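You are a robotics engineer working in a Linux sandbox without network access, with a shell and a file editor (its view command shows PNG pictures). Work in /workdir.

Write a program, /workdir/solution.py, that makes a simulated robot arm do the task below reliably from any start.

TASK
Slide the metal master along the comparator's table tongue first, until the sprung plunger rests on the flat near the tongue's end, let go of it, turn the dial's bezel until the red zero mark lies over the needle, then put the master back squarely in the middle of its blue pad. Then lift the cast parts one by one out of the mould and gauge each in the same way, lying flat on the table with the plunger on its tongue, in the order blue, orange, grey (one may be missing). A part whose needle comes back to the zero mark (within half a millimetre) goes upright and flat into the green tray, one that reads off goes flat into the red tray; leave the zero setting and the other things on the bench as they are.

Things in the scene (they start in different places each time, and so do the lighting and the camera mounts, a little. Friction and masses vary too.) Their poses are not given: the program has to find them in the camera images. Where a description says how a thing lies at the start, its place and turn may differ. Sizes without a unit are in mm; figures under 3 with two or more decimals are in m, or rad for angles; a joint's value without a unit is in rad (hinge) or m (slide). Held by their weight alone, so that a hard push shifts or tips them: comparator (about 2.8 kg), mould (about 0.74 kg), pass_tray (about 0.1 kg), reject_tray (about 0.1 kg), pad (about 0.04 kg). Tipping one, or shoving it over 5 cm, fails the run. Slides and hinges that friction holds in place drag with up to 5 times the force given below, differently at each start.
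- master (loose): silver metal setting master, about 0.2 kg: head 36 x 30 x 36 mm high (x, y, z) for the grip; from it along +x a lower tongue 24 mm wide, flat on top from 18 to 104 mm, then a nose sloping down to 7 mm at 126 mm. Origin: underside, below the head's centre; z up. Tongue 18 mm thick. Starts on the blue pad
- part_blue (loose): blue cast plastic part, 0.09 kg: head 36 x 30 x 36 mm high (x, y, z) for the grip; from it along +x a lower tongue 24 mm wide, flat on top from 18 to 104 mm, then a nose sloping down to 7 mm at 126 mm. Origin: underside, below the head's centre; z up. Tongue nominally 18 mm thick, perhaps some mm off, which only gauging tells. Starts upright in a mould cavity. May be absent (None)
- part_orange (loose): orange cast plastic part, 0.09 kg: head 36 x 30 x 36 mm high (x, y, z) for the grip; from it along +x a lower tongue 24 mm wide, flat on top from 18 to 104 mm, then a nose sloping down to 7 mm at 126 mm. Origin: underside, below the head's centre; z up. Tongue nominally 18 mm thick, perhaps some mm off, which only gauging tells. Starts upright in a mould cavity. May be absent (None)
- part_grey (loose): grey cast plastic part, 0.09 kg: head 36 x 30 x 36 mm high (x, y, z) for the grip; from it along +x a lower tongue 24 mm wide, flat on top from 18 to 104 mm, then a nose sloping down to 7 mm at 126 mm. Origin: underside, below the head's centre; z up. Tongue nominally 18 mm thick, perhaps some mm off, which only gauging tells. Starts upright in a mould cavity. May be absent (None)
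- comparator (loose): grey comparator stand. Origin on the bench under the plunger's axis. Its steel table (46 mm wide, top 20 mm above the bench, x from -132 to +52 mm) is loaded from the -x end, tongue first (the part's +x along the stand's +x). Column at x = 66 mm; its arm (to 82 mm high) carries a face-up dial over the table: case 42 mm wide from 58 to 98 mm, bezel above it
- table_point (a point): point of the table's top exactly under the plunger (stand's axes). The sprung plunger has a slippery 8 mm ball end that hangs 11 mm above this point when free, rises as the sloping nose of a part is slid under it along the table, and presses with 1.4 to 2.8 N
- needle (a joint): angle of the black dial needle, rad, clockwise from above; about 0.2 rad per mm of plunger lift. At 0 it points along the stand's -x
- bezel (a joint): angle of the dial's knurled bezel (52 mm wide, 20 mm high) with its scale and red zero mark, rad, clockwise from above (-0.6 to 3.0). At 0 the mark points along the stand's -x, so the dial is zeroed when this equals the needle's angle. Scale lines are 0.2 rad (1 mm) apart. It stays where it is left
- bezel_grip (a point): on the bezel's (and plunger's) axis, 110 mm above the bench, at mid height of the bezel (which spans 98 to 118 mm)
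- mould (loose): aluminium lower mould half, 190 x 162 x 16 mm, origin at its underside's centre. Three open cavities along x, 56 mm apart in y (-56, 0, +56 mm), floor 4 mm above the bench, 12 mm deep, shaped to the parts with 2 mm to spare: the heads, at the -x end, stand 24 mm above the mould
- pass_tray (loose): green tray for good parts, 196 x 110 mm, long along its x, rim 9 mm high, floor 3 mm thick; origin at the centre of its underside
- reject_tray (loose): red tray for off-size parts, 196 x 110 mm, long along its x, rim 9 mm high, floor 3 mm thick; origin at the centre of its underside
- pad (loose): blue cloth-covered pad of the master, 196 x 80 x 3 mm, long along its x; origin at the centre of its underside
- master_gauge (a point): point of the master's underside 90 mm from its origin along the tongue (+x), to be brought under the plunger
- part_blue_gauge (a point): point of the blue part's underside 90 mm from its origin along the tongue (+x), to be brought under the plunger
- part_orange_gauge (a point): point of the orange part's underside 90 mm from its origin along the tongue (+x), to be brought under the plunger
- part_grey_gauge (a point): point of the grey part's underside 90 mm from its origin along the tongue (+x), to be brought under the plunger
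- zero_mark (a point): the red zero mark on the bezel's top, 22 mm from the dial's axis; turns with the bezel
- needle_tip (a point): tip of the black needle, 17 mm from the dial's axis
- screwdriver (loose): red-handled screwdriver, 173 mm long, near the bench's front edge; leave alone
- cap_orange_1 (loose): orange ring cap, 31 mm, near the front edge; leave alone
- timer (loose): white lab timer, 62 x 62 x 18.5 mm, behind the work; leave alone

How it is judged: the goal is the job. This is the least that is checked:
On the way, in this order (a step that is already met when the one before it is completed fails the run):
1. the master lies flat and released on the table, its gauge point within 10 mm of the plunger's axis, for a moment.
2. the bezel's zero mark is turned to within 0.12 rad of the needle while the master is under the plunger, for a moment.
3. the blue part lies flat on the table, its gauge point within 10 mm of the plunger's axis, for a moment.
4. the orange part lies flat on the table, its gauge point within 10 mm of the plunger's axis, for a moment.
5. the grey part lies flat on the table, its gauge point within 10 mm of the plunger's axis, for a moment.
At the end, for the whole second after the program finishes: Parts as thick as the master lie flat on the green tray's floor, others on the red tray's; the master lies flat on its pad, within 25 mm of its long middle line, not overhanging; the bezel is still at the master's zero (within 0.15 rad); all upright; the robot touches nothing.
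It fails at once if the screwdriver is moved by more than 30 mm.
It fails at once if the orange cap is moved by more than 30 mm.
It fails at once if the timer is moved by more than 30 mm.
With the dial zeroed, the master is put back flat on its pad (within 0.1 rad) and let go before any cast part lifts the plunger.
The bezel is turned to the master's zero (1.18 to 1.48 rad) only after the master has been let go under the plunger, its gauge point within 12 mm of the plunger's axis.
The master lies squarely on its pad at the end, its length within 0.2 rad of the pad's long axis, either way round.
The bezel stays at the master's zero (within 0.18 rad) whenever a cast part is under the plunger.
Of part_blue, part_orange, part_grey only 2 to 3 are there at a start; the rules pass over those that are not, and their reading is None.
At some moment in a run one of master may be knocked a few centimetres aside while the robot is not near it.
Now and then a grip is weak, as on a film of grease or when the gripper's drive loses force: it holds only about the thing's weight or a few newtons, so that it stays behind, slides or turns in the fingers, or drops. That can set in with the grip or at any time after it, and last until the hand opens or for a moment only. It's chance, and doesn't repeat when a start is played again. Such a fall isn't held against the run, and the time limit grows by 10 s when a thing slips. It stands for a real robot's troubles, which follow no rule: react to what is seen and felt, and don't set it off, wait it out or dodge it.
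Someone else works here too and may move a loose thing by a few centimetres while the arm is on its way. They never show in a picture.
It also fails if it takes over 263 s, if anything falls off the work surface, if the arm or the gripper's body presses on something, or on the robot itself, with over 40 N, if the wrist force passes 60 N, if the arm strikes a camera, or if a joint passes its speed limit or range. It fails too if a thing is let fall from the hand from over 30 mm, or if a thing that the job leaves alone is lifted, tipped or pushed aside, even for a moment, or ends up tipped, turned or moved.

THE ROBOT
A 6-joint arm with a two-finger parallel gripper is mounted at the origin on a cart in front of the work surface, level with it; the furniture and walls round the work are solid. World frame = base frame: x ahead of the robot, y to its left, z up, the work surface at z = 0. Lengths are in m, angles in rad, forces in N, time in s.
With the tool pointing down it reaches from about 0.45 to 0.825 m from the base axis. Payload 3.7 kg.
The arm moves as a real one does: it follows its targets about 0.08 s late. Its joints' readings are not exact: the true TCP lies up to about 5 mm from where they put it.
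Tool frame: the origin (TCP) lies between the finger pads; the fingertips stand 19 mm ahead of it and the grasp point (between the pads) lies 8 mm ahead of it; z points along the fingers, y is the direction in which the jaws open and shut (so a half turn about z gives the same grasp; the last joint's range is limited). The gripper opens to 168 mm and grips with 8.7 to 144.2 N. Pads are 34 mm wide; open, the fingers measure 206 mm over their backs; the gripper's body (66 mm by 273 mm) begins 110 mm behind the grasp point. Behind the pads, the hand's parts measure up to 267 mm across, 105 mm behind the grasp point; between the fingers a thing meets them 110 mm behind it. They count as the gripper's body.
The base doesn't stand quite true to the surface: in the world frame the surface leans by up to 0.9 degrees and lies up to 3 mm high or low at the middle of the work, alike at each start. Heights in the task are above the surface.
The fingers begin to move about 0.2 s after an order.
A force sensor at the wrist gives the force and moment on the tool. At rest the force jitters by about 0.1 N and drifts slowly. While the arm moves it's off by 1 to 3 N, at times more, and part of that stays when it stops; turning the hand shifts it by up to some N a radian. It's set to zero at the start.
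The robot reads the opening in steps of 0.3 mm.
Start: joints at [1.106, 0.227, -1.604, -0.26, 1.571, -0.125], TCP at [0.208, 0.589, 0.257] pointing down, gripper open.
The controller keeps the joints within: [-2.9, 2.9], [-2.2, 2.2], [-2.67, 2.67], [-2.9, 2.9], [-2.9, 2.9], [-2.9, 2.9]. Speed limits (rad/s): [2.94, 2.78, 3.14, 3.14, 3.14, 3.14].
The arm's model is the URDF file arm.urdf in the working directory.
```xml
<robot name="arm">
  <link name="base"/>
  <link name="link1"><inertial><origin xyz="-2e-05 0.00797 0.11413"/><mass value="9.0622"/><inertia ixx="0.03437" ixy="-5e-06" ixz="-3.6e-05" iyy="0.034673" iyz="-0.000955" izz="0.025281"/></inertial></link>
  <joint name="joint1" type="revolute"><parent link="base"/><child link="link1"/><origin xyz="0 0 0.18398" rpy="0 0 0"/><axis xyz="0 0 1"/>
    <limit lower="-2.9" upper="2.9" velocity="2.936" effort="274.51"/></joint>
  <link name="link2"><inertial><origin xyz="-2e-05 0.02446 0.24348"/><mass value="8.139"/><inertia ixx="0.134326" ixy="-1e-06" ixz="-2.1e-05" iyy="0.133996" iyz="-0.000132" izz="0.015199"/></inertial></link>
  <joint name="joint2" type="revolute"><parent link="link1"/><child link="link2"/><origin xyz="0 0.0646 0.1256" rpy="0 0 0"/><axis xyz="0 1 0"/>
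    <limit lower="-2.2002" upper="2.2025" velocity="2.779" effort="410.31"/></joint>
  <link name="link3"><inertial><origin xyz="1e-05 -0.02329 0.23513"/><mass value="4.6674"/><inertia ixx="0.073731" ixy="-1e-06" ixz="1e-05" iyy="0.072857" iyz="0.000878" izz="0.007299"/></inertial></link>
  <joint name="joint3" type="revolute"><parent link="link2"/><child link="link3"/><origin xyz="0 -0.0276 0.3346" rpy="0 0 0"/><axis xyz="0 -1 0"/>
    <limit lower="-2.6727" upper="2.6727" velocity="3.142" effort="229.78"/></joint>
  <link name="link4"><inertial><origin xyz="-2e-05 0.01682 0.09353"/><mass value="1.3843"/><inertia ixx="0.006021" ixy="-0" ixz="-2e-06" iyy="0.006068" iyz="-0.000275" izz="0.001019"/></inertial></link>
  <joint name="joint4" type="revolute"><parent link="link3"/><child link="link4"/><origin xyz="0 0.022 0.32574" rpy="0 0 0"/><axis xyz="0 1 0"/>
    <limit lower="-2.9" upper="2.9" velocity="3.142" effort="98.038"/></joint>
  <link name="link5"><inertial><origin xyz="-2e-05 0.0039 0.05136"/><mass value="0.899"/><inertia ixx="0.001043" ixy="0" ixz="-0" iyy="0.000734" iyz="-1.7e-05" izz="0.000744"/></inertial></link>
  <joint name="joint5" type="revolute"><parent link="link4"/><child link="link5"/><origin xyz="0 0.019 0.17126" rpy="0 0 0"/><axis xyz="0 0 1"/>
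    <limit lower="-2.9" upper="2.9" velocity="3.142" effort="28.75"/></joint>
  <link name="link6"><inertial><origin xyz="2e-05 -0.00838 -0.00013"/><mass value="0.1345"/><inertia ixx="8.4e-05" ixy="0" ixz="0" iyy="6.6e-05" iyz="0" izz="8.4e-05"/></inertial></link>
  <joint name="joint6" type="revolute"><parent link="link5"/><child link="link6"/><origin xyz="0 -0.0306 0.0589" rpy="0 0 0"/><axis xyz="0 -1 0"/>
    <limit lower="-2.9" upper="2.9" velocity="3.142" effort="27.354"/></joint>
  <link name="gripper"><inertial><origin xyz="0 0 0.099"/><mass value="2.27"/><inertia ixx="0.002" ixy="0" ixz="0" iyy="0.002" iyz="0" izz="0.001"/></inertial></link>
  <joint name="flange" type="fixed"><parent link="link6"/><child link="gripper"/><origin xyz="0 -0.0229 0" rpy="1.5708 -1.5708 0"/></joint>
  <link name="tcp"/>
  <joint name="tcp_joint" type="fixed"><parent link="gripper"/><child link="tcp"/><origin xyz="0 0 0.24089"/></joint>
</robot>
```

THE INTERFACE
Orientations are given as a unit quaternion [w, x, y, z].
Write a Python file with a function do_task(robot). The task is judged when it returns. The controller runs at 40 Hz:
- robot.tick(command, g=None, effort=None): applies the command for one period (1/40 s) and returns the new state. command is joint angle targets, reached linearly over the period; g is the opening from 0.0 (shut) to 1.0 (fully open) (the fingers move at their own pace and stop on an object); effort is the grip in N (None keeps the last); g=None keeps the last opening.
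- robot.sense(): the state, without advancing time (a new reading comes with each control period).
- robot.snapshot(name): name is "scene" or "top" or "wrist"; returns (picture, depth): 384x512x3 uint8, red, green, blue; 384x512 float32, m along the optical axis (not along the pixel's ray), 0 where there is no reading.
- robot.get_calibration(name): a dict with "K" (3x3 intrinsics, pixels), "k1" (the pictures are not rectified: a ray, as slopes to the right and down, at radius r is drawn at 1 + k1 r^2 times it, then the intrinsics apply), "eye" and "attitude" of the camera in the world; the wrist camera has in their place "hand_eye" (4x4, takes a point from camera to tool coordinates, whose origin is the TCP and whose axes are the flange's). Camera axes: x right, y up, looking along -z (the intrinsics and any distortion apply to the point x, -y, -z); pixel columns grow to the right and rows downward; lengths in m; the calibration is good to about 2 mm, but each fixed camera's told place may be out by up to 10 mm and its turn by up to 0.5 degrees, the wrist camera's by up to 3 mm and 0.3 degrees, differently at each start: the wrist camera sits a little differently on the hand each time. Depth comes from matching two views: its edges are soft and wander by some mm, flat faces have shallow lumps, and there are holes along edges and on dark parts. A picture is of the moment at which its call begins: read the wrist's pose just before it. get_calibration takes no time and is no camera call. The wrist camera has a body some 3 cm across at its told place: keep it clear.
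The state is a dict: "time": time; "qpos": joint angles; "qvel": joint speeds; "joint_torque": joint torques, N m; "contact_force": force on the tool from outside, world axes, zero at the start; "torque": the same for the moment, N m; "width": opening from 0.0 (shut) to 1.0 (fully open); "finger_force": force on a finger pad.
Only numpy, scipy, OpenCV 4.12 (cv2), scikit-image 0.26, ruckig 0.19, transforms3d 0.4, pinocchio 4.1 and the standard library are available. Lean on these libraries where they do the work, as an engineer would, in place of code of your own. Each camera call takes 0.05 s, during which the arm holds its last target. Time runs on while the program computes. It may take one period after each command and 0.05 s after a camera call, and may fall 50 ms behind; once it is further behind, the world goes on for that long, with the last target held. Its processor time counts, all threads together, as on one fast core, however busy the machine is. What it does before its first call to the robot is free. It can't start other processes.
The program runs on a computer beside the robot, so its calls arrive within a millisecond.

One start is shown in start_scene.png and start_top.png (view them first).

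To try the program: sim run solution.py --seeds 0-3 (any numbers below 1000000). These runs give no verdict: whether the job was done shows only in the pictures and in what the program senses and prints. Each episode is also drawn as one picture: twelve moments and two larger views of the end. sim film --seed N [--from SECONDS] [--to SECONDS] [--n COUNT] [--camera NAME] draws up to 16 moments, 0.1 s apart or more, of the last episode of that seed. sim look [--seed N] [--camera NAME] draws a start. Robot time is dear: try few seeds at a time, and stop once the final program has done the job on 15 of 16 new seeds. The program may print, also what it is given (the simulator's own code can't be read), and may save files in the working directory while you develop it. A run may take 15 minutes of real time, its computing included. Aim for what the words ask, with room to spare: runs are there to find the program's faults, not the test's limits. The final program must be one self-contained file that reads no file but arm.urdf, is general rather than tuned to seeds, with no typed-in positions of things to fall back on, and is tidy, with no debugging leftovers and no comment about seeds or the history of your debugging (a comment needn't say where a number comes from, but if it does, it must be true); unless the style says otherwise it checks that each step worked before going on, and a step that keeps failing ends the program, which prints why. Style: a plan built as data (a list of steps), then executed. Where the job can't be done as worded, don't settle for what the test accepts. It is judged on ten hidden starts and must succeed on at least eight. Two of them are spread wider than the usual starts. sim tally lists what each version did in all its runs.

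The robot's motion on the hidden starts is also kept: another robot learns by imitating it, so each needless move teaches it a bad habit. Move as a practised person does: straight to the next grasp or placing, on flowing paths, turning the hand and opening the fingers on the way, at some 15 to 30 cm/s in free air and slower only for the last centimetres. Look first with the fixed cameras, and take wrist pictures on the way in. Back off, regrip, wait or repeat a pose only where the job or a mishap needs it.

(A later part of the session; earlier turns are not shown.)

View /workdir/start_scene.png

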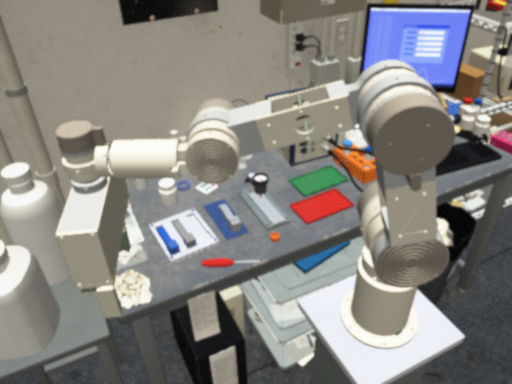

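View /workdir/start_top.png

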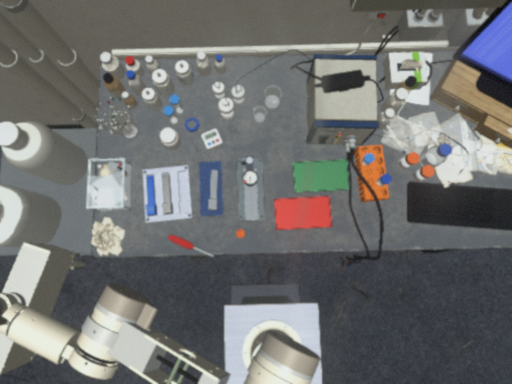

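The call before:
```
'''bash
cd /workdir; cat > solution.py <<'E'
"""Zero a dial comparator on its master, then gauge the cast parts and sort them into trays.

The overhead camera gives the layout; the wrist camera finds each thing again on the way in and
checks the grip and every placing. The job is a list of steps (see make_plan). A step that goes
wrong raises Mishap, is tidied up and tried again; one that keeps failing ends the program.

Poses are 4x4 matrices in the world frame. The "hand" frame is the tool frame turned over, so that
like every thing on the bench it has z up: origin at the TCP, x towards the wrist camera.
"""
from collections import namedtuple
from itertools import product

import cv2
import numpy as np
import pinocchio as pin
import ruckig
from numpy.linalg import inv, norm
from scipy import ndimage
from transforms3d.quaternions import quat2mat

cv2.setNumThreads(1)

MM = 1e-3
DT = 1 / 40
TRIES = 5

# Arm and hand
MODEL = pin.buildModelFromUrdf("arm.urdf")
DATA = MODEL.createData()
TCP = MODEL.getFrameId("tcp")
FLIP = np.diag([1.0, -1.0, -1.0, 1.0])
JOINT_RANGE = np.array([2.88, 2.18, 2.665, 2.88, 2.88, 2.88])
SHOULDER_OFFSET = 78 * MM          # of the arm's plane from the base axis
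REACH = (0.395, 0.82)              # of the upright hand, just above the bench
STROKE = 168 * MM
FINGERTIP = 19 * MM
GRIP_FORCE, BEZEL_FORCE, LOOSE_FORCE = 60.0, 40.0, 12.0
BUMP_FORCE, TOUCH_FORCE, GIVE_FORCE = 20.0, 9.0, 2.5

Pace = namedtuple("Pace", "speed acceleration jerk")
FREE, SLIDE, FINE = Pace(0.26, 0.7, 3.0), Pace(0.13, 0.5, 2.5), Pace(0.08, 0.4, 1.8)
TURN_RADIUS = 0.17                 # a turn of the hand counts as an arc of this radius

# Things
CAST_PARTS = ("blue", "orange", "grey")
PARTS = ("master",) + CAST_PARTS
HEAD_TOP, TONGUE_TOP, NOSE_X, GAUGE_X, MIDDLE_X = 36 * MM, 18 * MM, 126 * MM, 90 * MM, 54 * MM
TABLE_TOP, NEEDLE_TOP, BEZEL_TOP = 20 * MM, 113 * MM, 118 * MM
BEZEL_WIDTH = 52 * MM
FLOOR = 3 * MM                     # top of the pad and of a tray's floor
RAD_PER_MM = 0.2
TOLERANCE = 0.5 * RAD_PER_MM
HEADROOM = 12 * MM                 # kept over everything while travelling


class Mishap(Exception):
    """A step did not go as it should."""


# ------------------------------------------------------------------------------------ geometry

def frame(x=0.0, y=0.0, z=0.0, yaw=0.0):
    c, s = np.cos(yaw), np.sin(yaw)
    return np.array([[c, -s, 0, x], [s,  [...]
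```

    return np.dstack(np.meshgrid(ticks, ticks, indexing="ij"))


def match_faces(view, faces, guess, reach, turn):
    """Best placing of the faces' outlines within a shift and a turn of the guess, to a few mm."""
    step = 3 * MM
    centre = np.vstack([face.edge[:, :2] for face in faces]).mean(axis=0)
    radius = max(norm(face.edge[:, :2] - centre, axis=1).max() for face in faces)
    half = int(radius / step) + 3
    xy = grid((half + round(reach / step)) * step, step) + centre
    masks = np.dstack([view.face_mask(guess, face, xy) for face in faces]).astype(np.float32)
    best = -np.inf, guess
    for yaw in np.linspace(-turn, turn, 1 + 2 * int(np.ceil(turn * radius / (2 * step)))):
        template = np.zeros((2 * half + 1, 2 * half + 1, len(faces)), np.float32)
        for (layer, face), sign in product(enumerate(faces), (1, -1)):
            spots = (face.edge[:, :2] - centre - sign * step * face.edge[:, 2:]) @ frame(yaw=-yaw)[:2, :2]
            template[(*(np.round(spots / step).astype(int) + half).T, layer)] += sign
        _, score, _, (column, row) = cv2.minMaxLoc(cv2.matchTemplate(masks, template, cv2.TM_CCORR))
        if score > best[0]:
            best = score, guess @ frame(*xy[row + half, column + half], 0, yaw) @ frame(*-centre)
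    return best[1]


def fit_edges(view, faces, pose):
    """Refine a pose on the faces' edges. Returns it and the share of visible edge that agrees."""
    edge = np.vstack([face.edge for face in faces])
    x, y, normal_x, normal_y = edge.T
    design = np.c_[normal_x, normal_y, x * normal_y - y * normal_x, np.ones_like(x)]
    for span in np.array([5, 2.2]) * MM + 1.3 * view.grain:
        across = np.linspace(-span, span, 15)[:, None]
        masks = np.vstack([view.face_mask(pose, face, face.edge[:, None, :2] + across * face.edge[:, None, 2:])
                           for face in faces])
        visible = masks.all(axis=1)
        crossed = visible & (masks[:, 0] > 0) & (masks[:, -1] < 0)
        bands = np.array([span, 2.5 * MM + view.grain, 0.8 * MM + view.grain])
        fit, kept = robust_fit(design[crossed], masks[crossed].mean(axis=1) * span, bands, (0.2, 0.2, 1e-4, 5))
        pose = pose @ frame(fit[0], fit[1], 0, fit[2])
    return pose, kept.sum() / max(visible.sum(), len(edge) / 4)


def locate_fixture(view, name, guess, reach, turn):
    pose = match_faces(view, FACES[name], view.on_bench(guess), reach, turn)
    return fit_edges(view, FACES[name], pose)


def fit_part_height(view, pose):
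    """Refine a part's height and tilt on its two top faces. Returns the pose and tongue thickness."""
    core = np.vstack([HEAD_CORE, TONGUE_CORE])
    rise = view.sample(pose, core)[0] - core[:, 2]
    tongue = (core[:, 2] < HEAD_TOP).astype(float)
    seen = np.abs(rise) < 12 * MM
    design = np.c_[core[:, :2], np.ones(len(core)), tongue][seen]
    bands = np.array([12, 5, 2.5, 1.5]) * MM + view.grain / 2
    fit, kept = robust_fit(design, rise[seen], bands, (1e-4, 1e-4, 1e-3, 0.5))
    level = (np.abs(fit[:2]) < (0.012 + 8 * view.grain, 0.03 + 30 * view.grain))
    fit, _ = robust_fit(design[kept] * np.r_[~level, 1, 1], rise[seen][kept], [1.0], (1e-6, 1e-6, 1e-3, 0.5))
    return pose @ plane_frame(*fit[:3]), TONGUE_TOP + np.clip(fit[3], -6 * MM, 6 * MM)


def locate_part(view, guess, reach=0.0, turn=0.0):
    """Returns a part's pose, its tongue's thickness and how well the picture agrees."""
    pose = match_faces(view, ROUGH_PART, guess, reach, turn) if reach else guess
    pose, thickness = fit_part_height(view, pose)
    pose, agreement = fit_edges(view, part_faces(thickness), pose)
    return pose, thickness, agreement


def part_colour(view, pose):
    colours = view.sample(pose, TONGUE_CORE)[1]
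    return next((name for name in ("blue", "orange") if has_colour(colours, name).mean() > 0.4), "grey")


def head_guesses(view):
    """Part poses suggested by every smooth raised patch of the size of a head's top."""
    points = apply(inv(view.bench), view.cloud())
    height = cv2.medianBlur(np.nan_to_num(points[..., 2], nan=-1).astype(np.float32), 3)
    smooth = cv2.morphologyEx(height, cv2.MORPH_GRADIENT, np.ones((3, 3))) < 3 * MM
    labels, _ = ndimage.label(smooth & (height > 24 * MM) & (height < 0.1) & np.isfinite(view.depth))
    areas = np.bincount(labels.ravel(), np.nan_to_num(view.depth.ravel() / view.lens.K[0, 0]) ** 2) / MM ** 2
    for label in np.flatnonzero((areas > 400) & (areas < 1400)):
        patch = points[labels == label]
        plane = plane_frame(*np.linalg.lstsq(np.c_[patch[:, :2], np.ones(len(patch))], patch[:, 2])[0])
        centre, _, angle = cv2.minAreaRect(apply(inv(plane), patch)[:, :2].astype(np.float32))
        for quarter in range(4):
            yield view.bench @ plane @ frame(*centre, -HEAD_TOP, np.radians(angle + 90 * quarter))


def read_dial(view, stand):
    """Angles of the needle and of the zero mark, clockwise from the stand's -x; None if hidden."""
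    def colours(xy, z):
        height, colour = view.sample(stand, np.dstack([xy, np.full(xy.shape[:-1], z)]))
        return colour, height > BEZEL_TOP + 6 * MM

    def polar(radii):
        return hub + radii[:, None, None] * MM * np.c_[-np.cos(angles), np.sin(angles)]

    xy = grid(6 * MM, 0.25 * MM)
    colour, hidden = colours(xy, NEEDLE_TOP)
    white = np.median(colour[..., 0])
    blob = ndimage.binary_opening(colour[..., 0] < 0.6 * white, norm(grid(4, 1), axis=2) <= 4.5)
    if hidden.any() or not 50 < blob.sum() < 500:
        return None
    hub = xy[blob].mean(axis=0)
    angles = np.radians(np.arange(-135, 225, 1.0))

    xy = polar(np.arange(4, 15.5, 0.5))
    colour, hidden = colours(xy, NEEDLE_TOP)
    dark = np.where(hidden, 0, np.maximum(0.88 - colour[..., 0] / white, 0))
    profile = np.median(dark, axis=0)
    needle = angles[profile.argmax()]
    dark *= norm(xy - hub, axis=2) * np.abs(wrap(angles - needle)) < 1.8 * MM
    if profile.max() < 0.1 or not dark.any(axis=1).all():
        return None
    spine = (xy * dark[..., None]).sum(axis=1) / dark.sum(axis=1)[:, None]
    run_x, run_y = np.polyfit(np.arange(len(spine)), spine, 1)[0]

    colour, hidden = colours(polar(np.arange(23, 26, 0.5)), BEZEL_TOP)
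    redness = np.where(hidden, 0, colour[..., 0] - colour[..., 1]).mean(axis=0)
    tab = redness > redness.max() / 2
    if redness.max() < 0.25 * white or np.ptp(angles[tab]) > 0.4:
        return None
    return np.arctan2(run_y, -run_x), np.average(angles[tab], weights=redness[tab])


def measure_camera_shift(view, opening):
    """Correction of the wrist camera's place, from where it sees the fingers (in tool axes)."""
    x, y, z = view.cloud().reshape(-1, 3).T / MM
    front, inner, top = [], [], []
    for side in (1, -1):
        out = side * y - opening / MM / 2
        front.append(np.median(x[(out > 11) & (out < 17) & (z > -40) & (z < 5) & (x > 10) & (x < 24)]))
        inner.append(np.median(y[(out > 3) & (out < 15) & (z > -72) & (z < -55) & (x > 3) & (x < 12)]))
        top.append(np.median(z[(out > 1) & (out < 9) & (z > -55) & (z < -40) & (x > 5) & (x < 13)]))
    shift = np.array([16.7, 0, -47]) - np.mean([front, inner, top], axis=1)
    return frame(*np.clip(np.nan_to_num(shift), -5, 5) * MM)


# --------------------------------------------------------------------------------------- scene

class Scene:
    """Where everything is: the things of the job by their poses, the rest as points."""

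    def __init__(self, overhead):
        """Survey a picture whose world is laid on the bench's plane."""
        self.bench, self.eye = np.eye(4), overhead.pose
        self.registered = False
        self.poses = {name: self.survey_fixture(overhead, name) for name in FACES}
        self.thickness = dict.fromkeys(PARTS, TONGUE_TOP)
        self.survey_mould(overhead)
        guess = self.poses["pad"] @ frame(-MIDDLE_X, 0, FLOOR)
        self.poses["master"] = match_faces(overhead, ROUGH_PART, guess, 40 * MM, np.pi)

        points = overhead.cloud().reshape(-1, 3)
        points = points[self.in_reach(points, 0.2) & (points[:, 2] > -0.02) & (points[:, 2] < 0.23)]
        self.front_edge = np.percentile(points[np.abs(points[:, 1]) < 0.2, 0], 0.5)
        points = points[points[:, 2] > 9 * MM]
        for name in ("comparator", "mould", "pad"):
            local, outline = apply(inv(self.poses[name]), points)[:, :2], SOLIDS[name][:, :2]
            outside = (local < outline.min(axis=0) - 12 * MM) | (local > outline.max(axis=0) + 12 * MM)
            points = points[outside.any(axis=1)]
        self.clutter = points

    @staticmethod
    def in_reach(points, beyond=0.0):
        x, y = points[..., 0], points[..., 1]
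        return (x > 0.3) & (np.hypot(x, y) < REACH[1] + beyond)

    def survey_fixture(self, view, name):
        """Try the places where most of a fixture's most telling face shows."""
        face, step = FACES[name][-1], 4 * MM
        xy = grid(0.6, step)[65:-65] + (0.6, 0)
        shows = view.face_mask(view.bench, face._replace(depth=face.depth and 1.5 * face.depth), xy) > 0
        if face.colour:
            shows &= view.sample(view.bench, np.dstack([xy, np.zeros(xy.shape[:-1])]))[0] < 12 * MM
        radius = norm(face.edge[:, :2], axis=1).max()
        share = ndimage.gaussian_filter(shows.astype(np.float32), radius / step / 2.5) * self.in_reach(xy)
        for _ in range(6):
            spot = xy[np.unravel_index(share.argmax(), share.shape)]
            share[norm(xy - spot, axis=2) < radius] = 0
            turn = np.pi if name == "comparator" else np.pi / 2
            pose, agreement = locate_fixture(view, name, frame(*spot), 36 * MM, turn)
            if agreement > 0.5:
                return pose
        raise Mishap(f"the overhead camera does not show the {name}")

    def survey_mould(self, view):
        """Find which cavities are filled, and with what."""
        self.in_mould = set()
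        for yaw, y in product((0, np.pi), (-56 * MM, 0, 56 * MM)):
            pose = self.poses["mould"] @ frame(yaw=yaw) @ frame(-MIDDLE_X, y, 4 * MM)
            if np.nanmedian(view.sample(pose, HEAD_CORE)[0]) > HEAD_TOP - 9 * MM:
                name = part_colour(view, pose)
                self.poses[name] = pose
                self.in_mould.add(name)
        if len(self.in_mould) < 2:
            raise Mishap("the overhead camera does not show the parts in the mould")

    def register(self, view):
        """Bring the survey into line with the wrist camera, by the bench and the pad."""
        pose, agreement = locate_fixture(view, "pad", self.poses["pad"], 36 * MM, 0.1)
        if agreement > 0.6:
            shift = (inv(view.bench) @ pose - self.poses["pad"])[:2, 3]
            change = view.bench @ frame(*np.clip(shift, -20 * MM, 20 * MM))
            self.poses = {name: change @ pose for name, pose in self.poses.items()}
            self.clutter, self.eye = apply(change, self.clutter), change @ self.eye
            self.bench, self.registered = view.bench, True

    def track(self, view, name):
        """Update a thing's pose from a picture; False if it is not to be seen near where it was."""
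        if name in self.in_mould and self.track(view, "mould"):
            for other in self.in_mould - {name}:
                self.accept_part(view, other, self.poses[other])
        if name in PARTS:
            return (self.accept_part(view, name, self.poses[name])
                    or self.accept_part(view, name, self.poses[name], 60 * MM, 0.5))
        old = self.poses[name]
        pose, agreement = fit_edges(view, FACES[name], view.on_bench(old))
        if agreement < 0.8:
            pose, agreement = locate_fixture(view, name, old, 60 * MM, 0.3)
        if agreement < 0.65:
            return False
        self.poses[name] = pose
        if name == "mould":
            for part in self.in_mould:
                self.poses[part] = pose @ inv(old) @ self.poses[part]
        return True

    def accept_part(self, view, name, guess, reach=0.0, turn=0.0):
        """Adopt the part found near a guess if it fits well and is none of the other parts."""
        pose, thickness, agreement = locate_part(view, guess, reach, turn)
        colour = part_colour(view, pose)
        twin = {"master": "grey", "grey": "master"}.get(name)
        if (agreement < 0.65 or colour != ("grey" if twin else name)
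                or twin in self.poses and close_to(pose, self.poses[twin], 22 * MM, 0.5)):
            return False
        self.poses[name], self.thickness[name] = pose, thickness
        return True

    def search(self, view, name):
        """Look for a part anywhere in a picture, at any height and slant."""
        return any(self.accept_part(view, name, guess, 6 * MM, 0.12) for guess in head_guesses(view))

    def solid(self, name):
        return apply(self.poses[name], part_solid(self.thickness[name]) if name in PARTS else SOLIDS[name])

    def solids(self, without=None):
        return np.vstack([self.solid(name) for name in self.poses if name != without])

    def dial(self):
        return apply(self.poses["comparator"], DIAL_SOLID)

    def lies_in(self, name, holder, floor, half_length, half_width):
        """Whether a part lies flat on a floor, wholly within a rectangle about the holder's origin."""
        local = inv(self.poses[holder]) @ self.poses[name]
        corners = apply(local, [(x, y, 0) for x, y in product((-18 * MM, NOSE_X), (-15 * MM, 15 * MM))])
        return bool((np.abs(corners - (0, 0, floor)) < (half_length, half_width, 3 * MM)).all())


class HeightMap:
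    """The highest point within a margin of each place."""
    STEP, CORNER, SHAPE = 4 * MM, np.array([0.1, -0.8]), (250, 400)

    def __init__(self, *layers):
        """Each layer is (points, margin)."""
        self.heights = np.zeros(self.SHAPE, np.float32)
        for points, margin in layers:
            heights = np.zeros(self.SHAPE, np.float32)
            np.maximum.at(heights, self.cells(points[:, 0], points[:, 1]), points[:, 2].astype(np.float32))
            size = 2 * round(margin / self.STEP) + 1
            disc = cv2.getStructuringElement(cv2.MORPH_ELLIPSE, (size, size))
            self.heights = np.maximum(self.heights, cv2.dilate(heights, disc))

    def cells(self, x, y):
        return tuple(np.clip((value - corner) / self.STEP, 0, count - 1).astype(int)
                     for value, corner, count in zip((x, y), self.CORNER, self.SHAPE))

    def at(self, x, y):
        return self.heights[self.cells(x, y)]


# -------------------------------------------------------------------------------------- motion

def hand_pose(q):
    pin.framesForwardKinematics(MODEL, DATA, q)
    return DATA.oMf[TCP].homogeneous @ FLIP


def solve_joints(pose, q):
    """Joint angles near q that put the hand at a pose; None if there are none within range."""
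    target = pin.SE3(pose @ FLIP)
    for _ in range(15):
        pin.framesForwardKinematics(MODEL, DATA, q)
        error = pin.log6(DATA.oMf[TCP].actInv(target)).vector
        if norm(error) < 1e-6:
            return q if (np.abs(q) <= JOINT_RANGE).all() else None
        q = q + np.linalg.solve(pin.computeFrameJacobian(MODEL, DATA, q, TCP), error)
    return None


def reachable(pose):
    x, y, _, yaw = to_vector(pose)[:4]
    heading = arm_heading(x, y)
    return solve_joints(pose, np.array([heading, 0, -2.1, -0.5, np.pi / 2, heading - yaw])) is not None


class Move:
    """A smooth displacement of the hand's pose vector. Moves that overlap in time add up."""

    def __init__(self, shift, pace, bend=0.0, length=0.0):
        self.shift, self.bend, self.start = shift, bend, 0.0
        length = max(length, norm(shift[:3]), TURN_RADIUS * norm(shift[3:]), 0.1 * MM)
        request, profile = ruckig.InputParameter(1), ruckig.Trajectory(1)
        request.current_position, request.target_position = [0.0], [length]
        request.max_velocity, request.max_acceleration, request.max_jerk = ([limit] for limit in pace)
        ruckig.Ruckig(1).calculate(request, profile)
        self.duration = profile.duration
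        self.curve = [profile.at_time(t)[0][0] / length for t in np.linspace(0, profile.duration, 201)]

    @property
    def end(self):
        return self.start + self.duration

    def progress(self, time):
        return np.interp(time, np.linspace(self.start, self.end, len(self.curve)), self.curve)

    def still_to_go(self, time):
        done = self.progress(time)
        return (1 - done) * (self.shift - 4 * done * self.bend)


class Arm:
    """Streams moves to the robot, watching the wrist force and the grip."""

    def __init__(self, robot):
        self.robot, self.state = robot, robot.sense()
        self.q = np.array(self.state["qpos"])
        self.goal = to_vector(hand_pose(self.q))
        self.moves, self.clock = [], 0.0
        self.opening, self.effort = self.width, GRIP_FORCE
        self.grasped = None                # opening at which something is being held
        self.rest_force = np.zeros(3)
        self.force_limit, self.give = BUMP_FORCE, None

    @property
    def pose(self):
        return hand_pose(np.array(self.state["qpos"]))

    @property
    def width(self):
        return self.state["width"] * STROKE

    @property
    def time_left(self):
        return max((move.end - self.clock for move in self.moves), default=0.0)

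    def command(self, time):
        return self.goal - sum(move.still_to_go(time) for move in self.moves)

    def add(self, move, delay=0.0):
        move.start += self.clock + delay
        self.moves.append(move)
        self.goal = self.goal + move.shift

    def glide(self, pose, pace, delay=0.0, duration=0.0):
        move = Move(to_vector(pose) - self.goal, pace)
        move.duration = max(move.duration, duration)
        self.add(move, delay)

    def feel(self, limit=BUMP_FORCE, give=None):
        """Set the force that counts as a bump, and the world axes along which the hand yields."""
        self.force_limit, self.give = limit, give

    def tick(self):
        self.clock += DT
        self.moves = [move for move in self.moves if move.end > self.clock]
        q = solve_joints(from_vector(self.command(self.clock)), self.q)
        if q is None:
            self.moves, self.goal = [], to_vector(hand_pose(self.q))
            raise Mishap("the way leads out of the arm's reach")
        self.q = q
        self.state = self.robot.tick(q, self.opening / STROKE, self.effort)
        force = self.state["contact_force"] - self.rest_force
        if self.give is not None:
            push = force * self.give
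            self.goal[:3] += push * max(1 - GIVE_FORCE / (norm(push) + 1e-9), 0) * 0.025 * MM
        elif norm(force) < 5:
            self.rest_force += force * DT
        if norm(force) > self.force_limit:
            self.moves, self.goal = [], to_vector(self.pose)
            self.add(Move(np.r_[force / norm(force) * 4 * MM, 0, 0, 0], FREE))
            self.feel(np.inf)
            raise Mishap(f"the hand met something with {norm(force):.0f} N")
        if self.grasped and self.width < self.grasped - 4 * MM:
            self.grasped = None
            raise Mishap("the fingers lost their hold")

    def wait(self, seconds):
        for _ in range(round(seconds / DT)):
            self.tick()

    def run(self, leaving=0.0):
        """Carry on until only so many seconds of the moves are left."""
        while self.time_left > leaving:
            self.tick()

    def brake(self):
        here = self.command(self.clock)
        velocity = (self.command(self.clock + DT) - here) / DT
        stop = Move(velocity * 0.12, FREE)
        stop.duration, stop.curve = 0.24, 1 - np.linspace(1, 0, 21) ** 2
        self.moves, self.goal = [stop for stop in self.moves if self.force_limit == np.inf], self.goal
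        if not self.moves:
            self.goal = here
            self.add(stop)
        self.run()
        self.feel()

    def close(self, width, effort):
        """Grip something of a known width."""
        self.opening, self.effort = 0.0, effort
        for _ in range(60):
            before = self.width
            self.tick()
            stopped = abs(self.width - before) < 0.4 * MM and self.state["finger_force"] > 0.7 * effort
            if stopped or self.width < width - 8 * MM:
                break
        if not stopped or not -6 * MM < self.width - width < 3 * MM:
            raise Mishap(f"the fingers closed to {self.width / MM:.0f} mm with "
                         f"{self.state['finger_force']:.0f} N")
        self.grasped = self.width

    def release(self, opening):
        self.grasped, self.opening = None, opening
        for _ in range(60):
            self.tick()
            if self.width > opening - 1.5 * MM:
                break
        self.feel()


def plan_route(start, goal, loads, keep_out=None):
    """Moves that take the hand between two pose vectors in an arc over the obstacles.

    loads is a list of (points in the hand's frame, height map that they must clear); keep_out is a
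    place (x, y) round which the last of them must go. The move across comes first in the result.
    """
    shift = (goal - start) * (1, 1, 0, 1, 1, 1)
    done = np.linspace(0, 1, 21)
    bows = np.array([0, -12, 12, -30, 30, -55, 55]) * MM
    swings = (0, -0.25, 0.25) if abs(shift[3]) > 0.5 else (0,)
    bends = np.array([(x, y, 0, swing * shift[3], 0, 0) for x, y, swing in product(bows, bows, swings)])
    paths = start + done[:, None] * shift + (4 * done * (1 - done))[:, None] * bends[:, None]
    x, y, _, yaw = np.moveaxis(paths[..., :4, None], 2, 0).astype(np.float32)

    needs = []
    for points, heights in loads:
        along, aside, up = points.T.astype(np.float32)
        swept_x = x + np.cos(yaw) * along - np.sin(yaw) * aside
        swept_y = y + np.sin(yaw) * along + np.cos(yaw) * aside
        needs.append((heights.at(swept_x, swept_y) - up).max(axis=2) + HEADROOM)
    need = np.max(needs, axis=0)
    lengths = norm(np.diff(paths[..., :2], axis=1), axis=2).sum(axis=1)
    cost = lengths + 0.5 * norm(bends[:, :2], axis=1) + 0.01 * np.abs(bends[:, 3])
    cost += 2 * np.maximum(need.max(axis=1), max(start[2], goal[2])) + need.mean(axis=1)
    radii = np.hypot(x, y)[..., 0]
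    cost += 100 * np.maximum(min(REACH[0], *radii[0, [0, -1]]) - radii.min(axis=1), 0)
    if keep_out is not None:
        gaps = np.hypot(swept_x - keep_out[0], swept_y - keep_out[1]).min(axis=2)
        cost += 30 * np.maximum(min(42 * MM, *gaps[0, [0, -1]]) - gaps.min(axis=1), 0)
    best = cost.argmin()

    across = Move(shift, FREE, bends[best], lengths[best])
    times = np.linspace(0, across.duration, 60)
    need = np.interp(across.progress(times), done, ndimage.maximum_filter1d(need[best], 2))
    top = max(need.max(), start[2], goal[2])
    up = plan_climb(start[2], top, times, need)
    down = plan_climb(max(goal[2], need[-1]), top, times, need[::-1])
    down.shift, down.start = -down.shift, across.duration - down.end
    moves, lead = [across, up, down], -up.start
    for move in moves:
        move.start += lead
    return moves


def plan_climb(low, top, times, need):
    """The gentlest rise that keeps above what a move across, starting at time 0, needs."""
    climb = Move(np.array([0, 0, top - low, 0, 0, 0]), FREE)
    quickest = climb.duration
    for end in times[::-1]:
        climb.start = min(0, end - quickest)
        climb.duration = end - climb.start
        if (low + (top - low) * climb.progress(times) > need - 3 * MM).all():
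            break
    return climb


# ------------------------------------------------------------------------------------- the job

class Grip(namedtuple("Grip", "turn tips opening")):
    """The hand's turn from the tongue's direction, the fingertips' height on the head, the opening."""

    @property
    def hand(self):
        return frame(z=self.tips + FINGERTIP, yaw=self.turn)

    @property
    def width(self):
        return 30 * MM if abs(np.cos(self.turn)) > 0.5 else 36 * MM


class Job:
    def __init__(self, robot):
        self.robot, self.arm = robot, Arm(robot)
        self.top_lens, self.wrist_lens = Lens(robot.get_calibration("top")), Lens(robot.get_calibration("wrist"))
        self.hand_eye = robot.get_calibration("wrist")["hand_eye"]
        self.scene = None
        self.held = self.grip = self.in_hand = self.picked_at = None
        self.lost = set()
        self.dial = None                   # latest (needle, mark)
        self.homes = {"master": "pad"}

    # Looking

    def look(self):
        self.arm.state = self.robot.sense()
        pose = self.arm.pose @ FLIP @ self.hand_eye
        view = View(*self.robot.snapshot("wrist"), self.wrist_lens, pose)
        view.hand = self.arm.pose
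        view.find_bench(self.scene.bench, (8 if self.scene.registered else 15) * MM)
        if not self.scene.registered:
            self.scene.register(view)
        if self.held:
            self.check_hold(view)
        return view

    def check_hold(self, view):
        pose, _, agreement = locate_part(view, view.hand @ self.in_hand)
        self.scene.poses[self.held] = view.hand @ self.in_hand
        in_hand = inv(view.hand) @ pose
        if agreement < 0.55 or tilt_of(in_hand) > 0.05 or not close_to(in_hand, inv(self.grip.hand), 6 * MM, 0.1):
            raise Mishap(f"the {self.held} part slipped in the fingers")
        self.in_hand = in_hand

    def see(self, view, name):
        if not (self.scene.track(view, name) or name in PARTS and self.scene.search(view, name)):
            self.lost.add(name)
            raise Mishap(f"{name} is not where it should be")

    def look_for(self, name):
        """Look down on the places round where a thing was last seen."""
        scene = self.scene
        x, y, _ = apply(scene.poses[name], (MIDDLE_X * (name in PARTS), 0, 0))
        for back, aside in ((0.08, 0), (0.08, 0.1), (0.08, -0.1), (0.18, 0), (-0.03, 0)):
            radius = np.clip(np.hypot(x, y) - back, 0.38, 0.72)
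            viewpoint = frame(yaw=np.arctan2(y, x)) @ frame(radius, aside, 0.17)
            self.travel(lambda: viewpoint, opening=0.11)
            view = self.look()
            if scene.track(view, name) or name in PARTS and scene.search(view, name):
                self.lost.discard(name)
                return
        raise Mishap(f"{name} is nowhere to be seen lying upright")

    # Moving

    def room(self, hand, opening, without=None):
        """Clearance of the hand at a pose, or -1 if the arm cannot take it there."""
        if not (reachable(hand) and reachable(hand @ frame(z=40 * MM))):
            return -1.0
        scene, boxes = self.scene, hand_boxes(opening)
        return min(clearance(hand, boxes, np.vstack([scene.solids(without), scene.dial()])),
                   clearance(hand, boxes, scene.clutter) - 8 * MM)

    def route(self, target, opening):
        arm, scene = self.arm, self.scene
        layers = [(scene.solids(self.held), 12 * MM), (scene.clutter, 16 * MM)]
        hand = undersides(np.vstack([hand_boxes(opening), hand_boxes(arm.width)[:2]]))
        loads = [(hand, HeightMap(*layers, (scene.dial(), 12 * MM)))]
        if not self.held:
            return plan_route(arm.goal, to_vector(target), loads)
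        if self.held != "master":
            layers.append((scene.solid("master"), 36 * MM))      # it may have been knocked aside
        loads.append((apply(self.in_hand, undersides(PART_BOXES)), HeightMap(*layers)))
        return plan_route(arm.goal, to_vector(target), loads, scene.poses["comparator"][:2, 3])

    def travel(self, target, watch=None, opening=None):
        """Head for target(), correcting for what the wrist camera shows of `watch` on the way.

        Returns just before arriving, so that the next move flows on from this one.
        """
        arm, aim = self.arm, target()
        moves = self.route(aim, opening or arm.width)
        lifting = self.held and close_to(from_vector(arm.goal), self.picked_at, 3 * MM, 0.05)
        for move in moves:
            arm.add(move)
        across = moves[0]
        if lifting:
            while arm.pose[2, 3] < self.picked_at[2, 3] + 10 * MM and arm.clock < across.start + 0.4:
                arm.tick()
            self.look()
        arm.wait(across.start - arm.clock)
        arm.opening = opening or arm.opening
        if watch and across.duration > 1.3:
            arm.wait(across.end - min(1.2, across.duration * 0.45) - arm.clock)
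            if self.scene.track(self.look(), watch):
                correction = Move(wrap(to_vector(target()) - to_vector(aim)), FREE)
                correction.duration = max(correction.duration, across.end - arm.clock)
                arm.add(correction)
        arm.run(leaving=0.15)

    def arrive(self, target, watch, opening=None):
        """Travel until a last picture confirms that the hand is over target()."""
        for _ in range(4):
            self.travel(target, watch, opening)
            view = self.look()
            self.see(view, watch)
            if norm(to_vector(target())[:2] - self.arm.goal[:2]) < 12 * MM:
                return view
        raise Mishap(f"{watch} does not keep still")

    def descend(self, pose, limit, give=None):
        """Line up over a pose and come down on to it along its vertical."""
        arm = self.arm
        height = (inv(pose) @ from_vector(arm.goal))[2, 3]
        arm.glide(pose @ frame(z=height), FREE)
        arm.glide(pose, FINE if height < 60 * MM else SLIDE, delay=max(arm.time_left - 0.35, 0))
        arm.feel(limit, give)

    # Handling

    def grips(self, name):
        """Across the head with the camera over the tongue for choice, else end to end."""
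        over_tongue = self.scene.thickness[name] + 4 * MM
        return ([Grip(0.0, 16 * MM, opening * MM) for opening in (44, 37, 34)]
                + [Grip(turn, over_tongue, 46 * MM) for turn in (np.pi / 2, -np.pi / 2)]
                + [Grip(np.pi, 16 * MM, 38 * MM)])

    def choose(self, name, places):
        """The grip, and the pose among `places` to take a part to, with room and the least fuss."""
        pose, ample = self.scene.poses[name], 3 * MM
        others = self.scene.solids(without=name)
        others = others[others[:, 2] > places[0][2, 3] + 12 * MM]
        options = []
        for grip, place in product(self.grips(name), places):
            hands = [to_vector(pose @ grip.hand), to_vector(place @ grip.hand)]
            fuss = (abs(hands[0][3] - self.arm.goal[3]) + abs(hands[1][3] - hands[0][3]) + abs(grip.turn)
                    + norm(hands[1][:2] - hands[0][:2]) - grip.opening)
            options.append((fuss, grip, place))
        best = -np.inf, None, None
        for _, grip, place in sorted(options, key=lambda option: option[0]):
            room = self.room(pose @ grip.hand, grip.opening)
            if room > best[0]:
                room = min(room, clearance(place, PART_BOXES, others),
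                           self.room(place @ grip.hand, grip.width + 6 * MM, without=name))
            if room > best[0]:
                best = room, grip, place
            if room >= ample:
                break
        if best[0] < -ample:
            raise Mishap(f"there is no room for the hand to move the {name} part")
        return best[1:]

    def pick(self, name, grip):
        arm, scene = self.arm, self.scene

        def grasp():
            return scene.poses[name] @ grip.hand

        if not (close_to(arm.pose, grasp(), 4 * MM, 0.06) and arm.width > grip.width):
            hover = frame(z=HEAD_TOP + 18 * MM - grip.tips)
            self.arrive(lambda: grasp() @ hover, name, grip.opening)
            if self.room(grasp(), grip.opening) < 0.5 * MM:
                raise Mishap(f"the fingers do not fit beside the {name} part")
            self.descend(grasp(), TOUCH_FORCE)
            arm.run(leaving=0.1)
        arm.feel(give=(1, 1, 0))
        arm.close(grip.width, GRIP_FORCE)
        arm.feel()
        scene.in_mould.discard(name)
        self.held, self.grip, self.picked_at = name, grip, from_vector(arm.goal)
        self.in_hand = inv(grip.hand)

    def holding(self, pose):
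        """Where the hand must be for the held part to have a pose."""
        return pose @ inv(self.in_hand)

    def let_go(self, opening=None):
        self.scene.poses[self.held] = self.arm.pose @ self.in_hand
        self.held = None
        self.arm.release(opening or self.grip.width + 7 * MM)

    def on_table(self, gauge_x, lift=0.0):
        """A part's pose in line with the comparator's table, its gauge point at gauge_x."""
        return self.scene.poses["comparator"] @ frame(gauge_x - GAUGE_X, 0, TABLE_TOP + lift)

    def entry(self, lift=0.0):
        """A part's pose with its nose short of the dial, by as much as the arm's reach allows."""
        for gap in np.arange(32, 8, -2) * MM:
            pose = self.on_table(GAUGE_X - NOSE_X - gap, lift)
            if norm(pose[:2, 3]) > REACH[0] + 3 * MM:
                break
        return pose

    def draw_out(self):
        """Slide the held part back along its length if any of it is under the dial."""
        pose = self.arm.pose @ self.in_hand
        x, y, _ = apply(inv(pose), self.scene.poses["comparator"][:3, 3])
        if 0 < x < NOSE_X + 20 * MM and abs(y) < 38 * MM:
            back = apply(inv(pose), self.entry()[:3, 3])[0]
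            self.arm.feel(give=(0, 0, 1))
            self.arm.glide(from_vector(self.arm.goal) @ self.in_hand @ frame(back) @ inv(self.in_hand), SLIDE)
            self.arm.run(leaving=0.3 if x - back > NOSE_X + 25 * MM else 0.1)
            self.arm.feel()

    def put_down(self):
        """Set a part that has slipped down where it was picked, or on the nearest clear ground."""
        arm, scene = self.arm, self.scene
        hand = from_vector(arm.goal)
        if norm(hand[:2, 3] - self.picked_at[:2, 3]) < 5 * MM:
            target = self.picked_at
        else:
            target = self.holding(self.clear_ground(hand @ self.in_hand))
        arm.effort = LOOSE_FORCE
        self.descend(target, BUMP_FORCE, give=(0, 0, 1))
        arm.run()
        arm.wait(0.2)
        self.let_go()

    def clear_ground(self, pose):
        """The nearest pose, facing the same way, in which the held part would lie flat and free."""
        scene = self.scene
        local = inv(scene.bench) @ pose
        solids = np.vstack([scene.solids(self.held), scene.dial(), scene.clutter])
        heights = HeightMap((apply(inv(scene.bench), solids), 6 * MM))
        shifts = grid(0.2, 6 * MM).reshape(-1, 2)
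        shifts = shifts[norm(shifts, axis=1).argsort()]
        spots = apply(local, slab(-18, 126, 15, 0, 8))[:, :2] + shifts[:, None]
        under = heights.at(spots[..., 0], spots[..., 1])
        flat = (np.ptp(under, axis=1) < 4 * MM) & (under.max(axis=1) < 22 * MM)
        flat &= spots[..., 0].min(axis=1) > scene.front_edge + 15 * MM
        for index in np.flatnonzero(flat)[:60]:
            place = scene.bench @ frame(*local[:2, 3] + shifts[index], under[index].max(), yaw_of(local))
            if self.room(place @ self.grip.hand, self.grip.width + 10 * MM, self.held) > 3 * MM:
                return place
        raise Mishap(f"there is nowhere to put the {self.held} part down")

    def recover(self):
        """After a mishap: stop, and get the hand empty."""
        arm = self.arm
        arm.brake()
        if self.held and arm.grasped:
            self.put_down()
        if self.held:
            self.lost.add(self.held)
            self.let_go(self.grip.opening)
        elif arm.opening < arm.width or arm.opening == 0:
            arm.release(self.open_again)

    # Steps

    def survey(self, _):
        wrist = View(*self.robot.snapshot("wrist"), self.wrist_lens, self.hand_eye)
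        self.hand_eye = measure_camera_shift(wrist, self.arm.width) @ self.hand_eye
        calibration = self.robot.get_calibration("top")
        pose = pin.SE3(quat2mat(calibration["attitude"]), np.array(calibration["eye"])).homogeneous
        view = View(*self.robot.snapshot("top"), self.top_lens, pose).find_bench(np.eye(4), 25 * MM)
        view.pose, view.bench = inv(view.bench) @ pose, np.eye(4)
        self.scene = Scene(view)

    def gauge(self, name):
        """Slide a part under the plunger, let go of it and read the dial."""
        arm, scene = self.arm, self.scene
        grip, _ = self.choose(name, [self.on_table(0)])
        self.open_again = grip.opening
        self.pick(name, grip)
        local = inv(self.on_table(0)) @ scene.poses[name]
        if not (-0.13 < local[0, 3] < 0.03 and close_to(frame(local[0, 3]), local, 6 * MM, 0.1)):
            self.draw_out()
            self.arrive(lambda: self.holding(self.entry(HEADROOM + 2 * MM)), "comparator")
            self.descend(self.holding(self.entry()), BUMP_FORCE, give=(0, 0, 1))
            arm.run(leaving=0.25)
        arm.feel(12.0, give=(0, 0, 1))
        arm.glide(self.holding(self.on_table(0)), SLIDE)
        arm.run(leaving=0.1)
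        self.let_go()

        view = self.look()
        scene.track(view, "comparator")
        self.see(view, name)
        if not close_to(scene.poses[name] @ frame(GAUGE_X), self.on_table(GAUGE_X), 6 * MM, 0.12):
            raise Mishap(f"the {name} part is not lying under the plunger")
        self.dial = read_dial(view, scene.poses["comparator"])
        if name != "master":
            needle, mark = self.dial or self.read_from_above()
            self.homes[name] = "green tray" if abs(needle - mark) <= TOLERANCE else "red tray"
            print(f"{name} reads {(needle - mark) / RAD_PER_MM:+.2f} mm: {self.homes[name]}")

    def over_bezel(self, yaw, tips):
        return self.scene.poses["comparator"] @ frame(0, 0, BEZEL_TOP + tips + FINGERTIP, yaw)

    def read_from_above(self, yaw=0.0):
        view = self.arrive(lambda: self.over_bezel(yaw, 16 * MM), "comparator", BEZEL_WIDTH + 30 * MM)
        return self.read(view)

    def read(self, view):
        self.dial = read_dial(view, self.scene.poses["comparator"])
        if not self.dial:
            raise Mishap("the dial cannot be read")
        return self.dial

    def zero(self, _):
        """Turn the bezel until the zero mark lies over the needle."""
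        arm, scene = self.arm, self.scene
        self.open_again = opening = BEZEL_WIDTH + 20 * MM
        turn = self.dial[0] - self.dial[1] if self.dial else 0.8
        yaw = turn + max((0, -0.3, 0.3, -0.6, 0.6), key=lambda end: min(
            8 * MM, *(self.room(self.over_bezel(end + turn * left, -15 * MM), opening) for left in (0, 0.5, 1))))
        needle, mark = self.read_from_above(yaw)
        if abs(needle) < 3 * RAD_PER_MM:
            raise Mishap("the master is not lifting the plunger")
        if abs(needle - mark) > TOLERANCE / 2:
            self.descend(self.over_bezel(yaw, -15 * MM), TOUCH_FORCE)
            arm.run(leaving=0.2)
            arm.feel(give=(1, 1, 0))
            arm.close(BEZEL_WIDTH, BEZEL_FORCE)
            for _ in range(2):
                arm.add(Move(np.array([0, 0, 0, mark - needle, 0, 0]), SLIDE._replace(speed=0.17)))
                arm.run()
                arm.wait(0.1)
                view = self.look()
                scene.track(view, "comparator")
                needle, mark = self.read(view)
                if not TOLERANCE / 2.5 < abs(needle - mark) < 2 * TOLERANCE:
                    break
            arm.release(opening)
        if abs(needle - mark) > TOLERANCE / 2:
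            raise Mishap("the bezel did not turn with the fingers")
        print(f"dial zeroed at {mark:.2f} rad, needle at {needle:.2f} rad")

    def places(self, name):
        """Poses in which a part may be laid, relative to its pad or tray."""
        home = self.homes[name]
        if home == "pad":
            return [frame(yaw=yaw) @ frame(-MIDDLE_X, 0, FLOOR) for yaw in (0, np.pi)]
        lanes = (31 * MM, -31 * MM) if list(self.homes.values()).count(home) < 3 else (0,)
        return [frame(yaw=yaw) @ frame(-68 * MM, lane, FLOOR) for yaw in (0, np.pi) for lane in lanes]

    def at_home(self, name):
        scene = self.scene
        if name != "master":
            return scene.lies_in(name, self.homes[name], FLOOR, 97 * MM, 54 * MM)
        askew = np.sin(yaw_of(inv(scene.poses["pad"]) @ scene.poses[name]))
        return scene.lies_in(name, "pad", FLOOR, 90 * MM, 29 * MM) and abs(askew) < 0.1

    def stow(self, name):
        """Lay a part on its pad or in its tray."""
        arm, scene, home = self.arm, self.scene, self.homes[name]
        grip, place = self.choose(name, [scene.poses[home] @ place for place in self.places(name)])
        place = inv(scene.poses[home]) @ place
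        self.open_again = grip.opening
        self.pick(name, grip)
        self.draw_out()
        self.arrive(lambda: self.holding(scene.poses[home] @ place @ frame(z=22 * MM)), home)
        self.descend(self.holding(scene.poses[home] @ place), 12.0, give=(0, 0, 1))
        arm.run(leaving=0.1)
        self.let_go()
        self.see(self.look(), name)
        if not self.at_home(name):
            raise Mishap(f"the {name} part is not lying flat in its place")

    def finish(self, _):
        """Draw back, and put the master straight if it has been knocked in the meantime."""
        arm, scene = self.arm, self.scene
        arm.glide(from_vector(arm.goal) @ frame(z=70 * MM), FREE)
        arm.run()
        view = View(*self.robot.snapshot("top"), self.top_lens, scene.eye).find_bench(scene.bench, 12 * MM)
        scene.track(view, "pad")
        guess = view.on_bench(scene.poses["master"]) @ frame(z=FLOOR)
        scene.poses["master"] = fit_edges(view, ROUGH_PART, match_faces(view, ROUGH_PART, guess, 60 * MM, 0.8))[0]
        if not self.at_home("master"):
            print("the master has been knocked aside")
            self.stow("master")
            arm.glide(from_vector(arm.goal) @ frame(z=70 * MM), FREE)
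            arm.run()


Step = namedtuple("Step", "action thing")


def make_plan(cast_parts):
    plan = [Step(Job.gauge, "master"), Step(Job.zero, "dial"), Step(Job.stow, "master")]
    for name in cast_parts:
        plan += [Step(Job.gauge, name), Step(Job.stow, name)]
    return plan + [Step(Job.finish, "job")]


def execute(job, plan):
    """Carry out the steps in order; False as soon as one keeps failing."""
    for step in plan:
        label = f"{step.action.__name__} {step.thing}"
        for attempt in range(TRIES):
            try:
                if attempt:
                    job.recover()
                for name in sorted(job.lost):
                    job.look_for(name)
                step.action(job, step.thing)
                break
            except Mishap as mishap:
                print(f"{label}: {mishap}")
        else:
            print(f"stopping: {label} failed {TRIES} times")
            return False
    return True


def do_task(robot):
    job = Job(robot)
    if execute(job, [Step(Job.survey, "bench")]):
        if execute(job, make_plan([name for name in CAST_PARTS if name in job.scene.poses])):
            print("done")
E
cat > dev/sv.py <<'E'
import sys;sys.path.insert(0,'.')
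import solution as S, pickle, glob, time, numpy as np, cv2
from solution import *
np.set_printoptions(precision=3,suppress=True,linewidth=200)
class Fake:
    def __init__(s,d):s.d=d
    def sense(s):return s.d['state']
    def snapshot(s,n):return s.d[n]
    def get_calibration(s,n):return s.d[n+'_cal']
if __name__=='__main__':
  ims=[]
  lf=S.locate_fixture
  def L(v,n,*a):
    r=lf(v,n,*a);ag.append('%s:%.2f'%(n[0],r[1]));return r
  S.locate_fixture=L
  for f in sorted(glob.glob('data/p0_*')):
    d=pickle.load(open(f,'rb'));t=time.process_time();ag=[]
    j=Job(Fake(d))
    try:j.survey(None)
    except Mishap as e:print(e,ag);continue
    sc=j.scene;print('%.2f'%(time.process_time()-t),' '.join(ag),sorted(sc.in_mould),sc.poses['comparator'][:2,3],round(sc.front_edge,3),len(sc.clutter))
    v=View(*d['top'],j.top_lens,sc.eye);im=cv2.resize(d['top'][0],None,fx=2,fy=2,interpolation=cv2.INTER_CUBIC)
    for n,T in sc.poses.items():
        for face in FACES.get(n,ROUGH_PART):
            for u in v.lens.project(apply(inv(v.pose)@T,np.c_[face.edge[:,:2],np.full(len(face.edge),face.top)])): im[int(u[1]*2+1),int(u[0]*2+1)]=(255,255,0) if n in FACES else (255,0,255)
    ims.append(im[270:510,250:730,::-1])
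  while len(ims)%4:ims.append(0*ims[0])
  cv2.imwrite('o.png',np.vstack([np.hstack(ims[i:i+4]) for i in range(0,len(ims),4)]))
E
OMP_NUM_THREADS=1 python dev/sv.py
```

View /workdir/o.png

```text
the overhead camera does not show the comparator ['c:0.08', 'c:0.00', 'c:0.07', 'c:0.03', 'c:0.18', 'c:0.04']
the overhead camera does not show the comparator ['c:0.03', 'c:0.02', 'c:0.03', 'c:0.01', 'c:0.01', 'c:0.09']
2.16 c:0.03 c:0.02 c:0.03 c:0.01 c:0.07 c:0.60 m:0.99 p:1.00 g:0.97 r:1.00 ['blue', 'grey', 'orange'] [0.557 0.097] 0.323 30752
the overhead camera does not show the comparator ['c:0.21', 'c:0.04', 'c:0.04', 'c:0.06', 'c:0.21', 'c:0.03']
the overhead camera does not show the comparator ['c:0.04', 'c:0.08', 'c:0.07', 'c:0.12', 'c:0.08', 'c:0.07']
the overhead camera does not show the comparator ['c:0.06', 'c:0.01', 'c:0.05', 'c:0.11', 'c:0.02', 'c:0.04']
the overhead camera does not show the comparator ['c:0.02', 'c:0.01', 'c:0.02', 'c:0.10', 'c:0.04', 'c:0.04']
the overhead camera does not show the comparator ['c:0.03', 'c:0.04', 'c:0.01', 'c:0.15', 'c:0.11', 'c:0.03']
the overhead camera does not show the comparator ['c:0.11', 'c:0.07', 'c:0.09', 'c:0.10', 'c:0.05', 'c:0.07']
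the overhead camera does not show the comparator ['c:0.07', 'c:0.10', 'c:0.02', 'c:0.01', 'c:0.01', 'c:0.05']
the overhead camera does not show the comparator ['c:0.06', 'c:0.03', 'c:0.03', 'c:0.03', 'c:0.08', 'c:0.06']
the overhead camera does not show the comparator ['c:0.11', 'c:0.04', 'c:0.10', 'c:0.13', 'c:0.03', 'c:0.02']
the overhead camera does not show the comparator ['c:0.04', 'c:0.04', 'c:0.01', 'c:0.01', 'c:0.03', 'c:0.02']
the overhead camera does not show the comparator ['c:0.05', 'c:0.04', 'c:0.04', 'c:0.05', 'c:0.03', 'c:0.03']
the overhead camera does not show the comparator ['c:0.10', 'c:0.12', 'c:0.04', 'c:0.02', 'c:0.04', 'c:0.08']
the overhead camera does not show the comparator ['c:0.04', 'c:0.03', 'c:0.03', 'c:0.10', 'c:0.04', 'c:0.06']
the overhead camera does not show the comparator ['c:0.02', 'c:0.16', 'c:0.02', 'c:0.07', 'c:0.11', 'c:0.24']
the overhead camera does not show the comparator ['c:0.03', 'c:0.01', 'c:0.01', 'c:0.03', 'c:0.10', 'c:0.03']
the overhead camera does not show the comparator ['c:0.03', 'c:0.01', 'c:0.08', 'c:0.18', 'c:0.10', 'c:0.06']
the overhead camera does not show the comparator ['c:0.02', 'c:0.12', 'c:0.07', 'c:0.01', 'c:0.01', 'c:0.01']
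the overhead camera does not show the comparator ['c:0.06', 'c:0.05', 'c:0.02', 'c:0.07', 'c:0.06', 'c:0.18']
the overhead camera does not show the comparator ['c:0.03', 'c:0.11', 'c:0.06', 'c:0.05', 'c:0.02', 'c:0.04']
the overhead camera does not show the comparator ['c:0.17', 'c:0.05', 'c:0.02', 'c:0.05', 'c:0.04', 'c:0.03']
the overhead camera does not show the parts in the mould ['c:0.11', 'c:0.06', 'c:0.72', 'm:0.56', 'p:1.00', 'g:1.00', 'r:1.00']
the overhead camera does not show the comparator ['c:0.06', 'c:0.06', 'c:0.06', 'c:0.05', 'c:0.12', 'c:0.01']
the overhead camera does not show the comparator ['c:0.02', 'c:0.04', 'c:0.11', 'c:0.07', 'c:0.03', 'c:0.03']
the overhead camera does not show the comparator ['c:0.07', 'c:0.12', 'c:0.07', 'c:0.06', 'c:0.13', 'c:0.14']
the overhead camera does not show the comparator ['c:0.02', 'c:0.06', 'c:0.03', 'c:0.03', 'c:0.03', 'c:0.04']
the overhead camera does not show the comparator ['c:0.04', 'c:0.03', 'c:0.06', 'c:0.07', 'c:0.02', 'c:0.07']
the overhead camera does not show the comparator ['c:0.04', 'c:0.01', 'c:0.05', 'c:0.08', 'c:0.01', 'c:0.04']
the overhead camera does not show the comparator ['c:0.07', 'c:0.02', 'c:0.06', 'c:0.02', 'c:0.04', 'c:0.01']
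the overhead camera does not show the comparator ['c:0.05', 'c:0.03', 'c:0.04', 'c:0.06', 'c:0.06', 'c:0.02']
```

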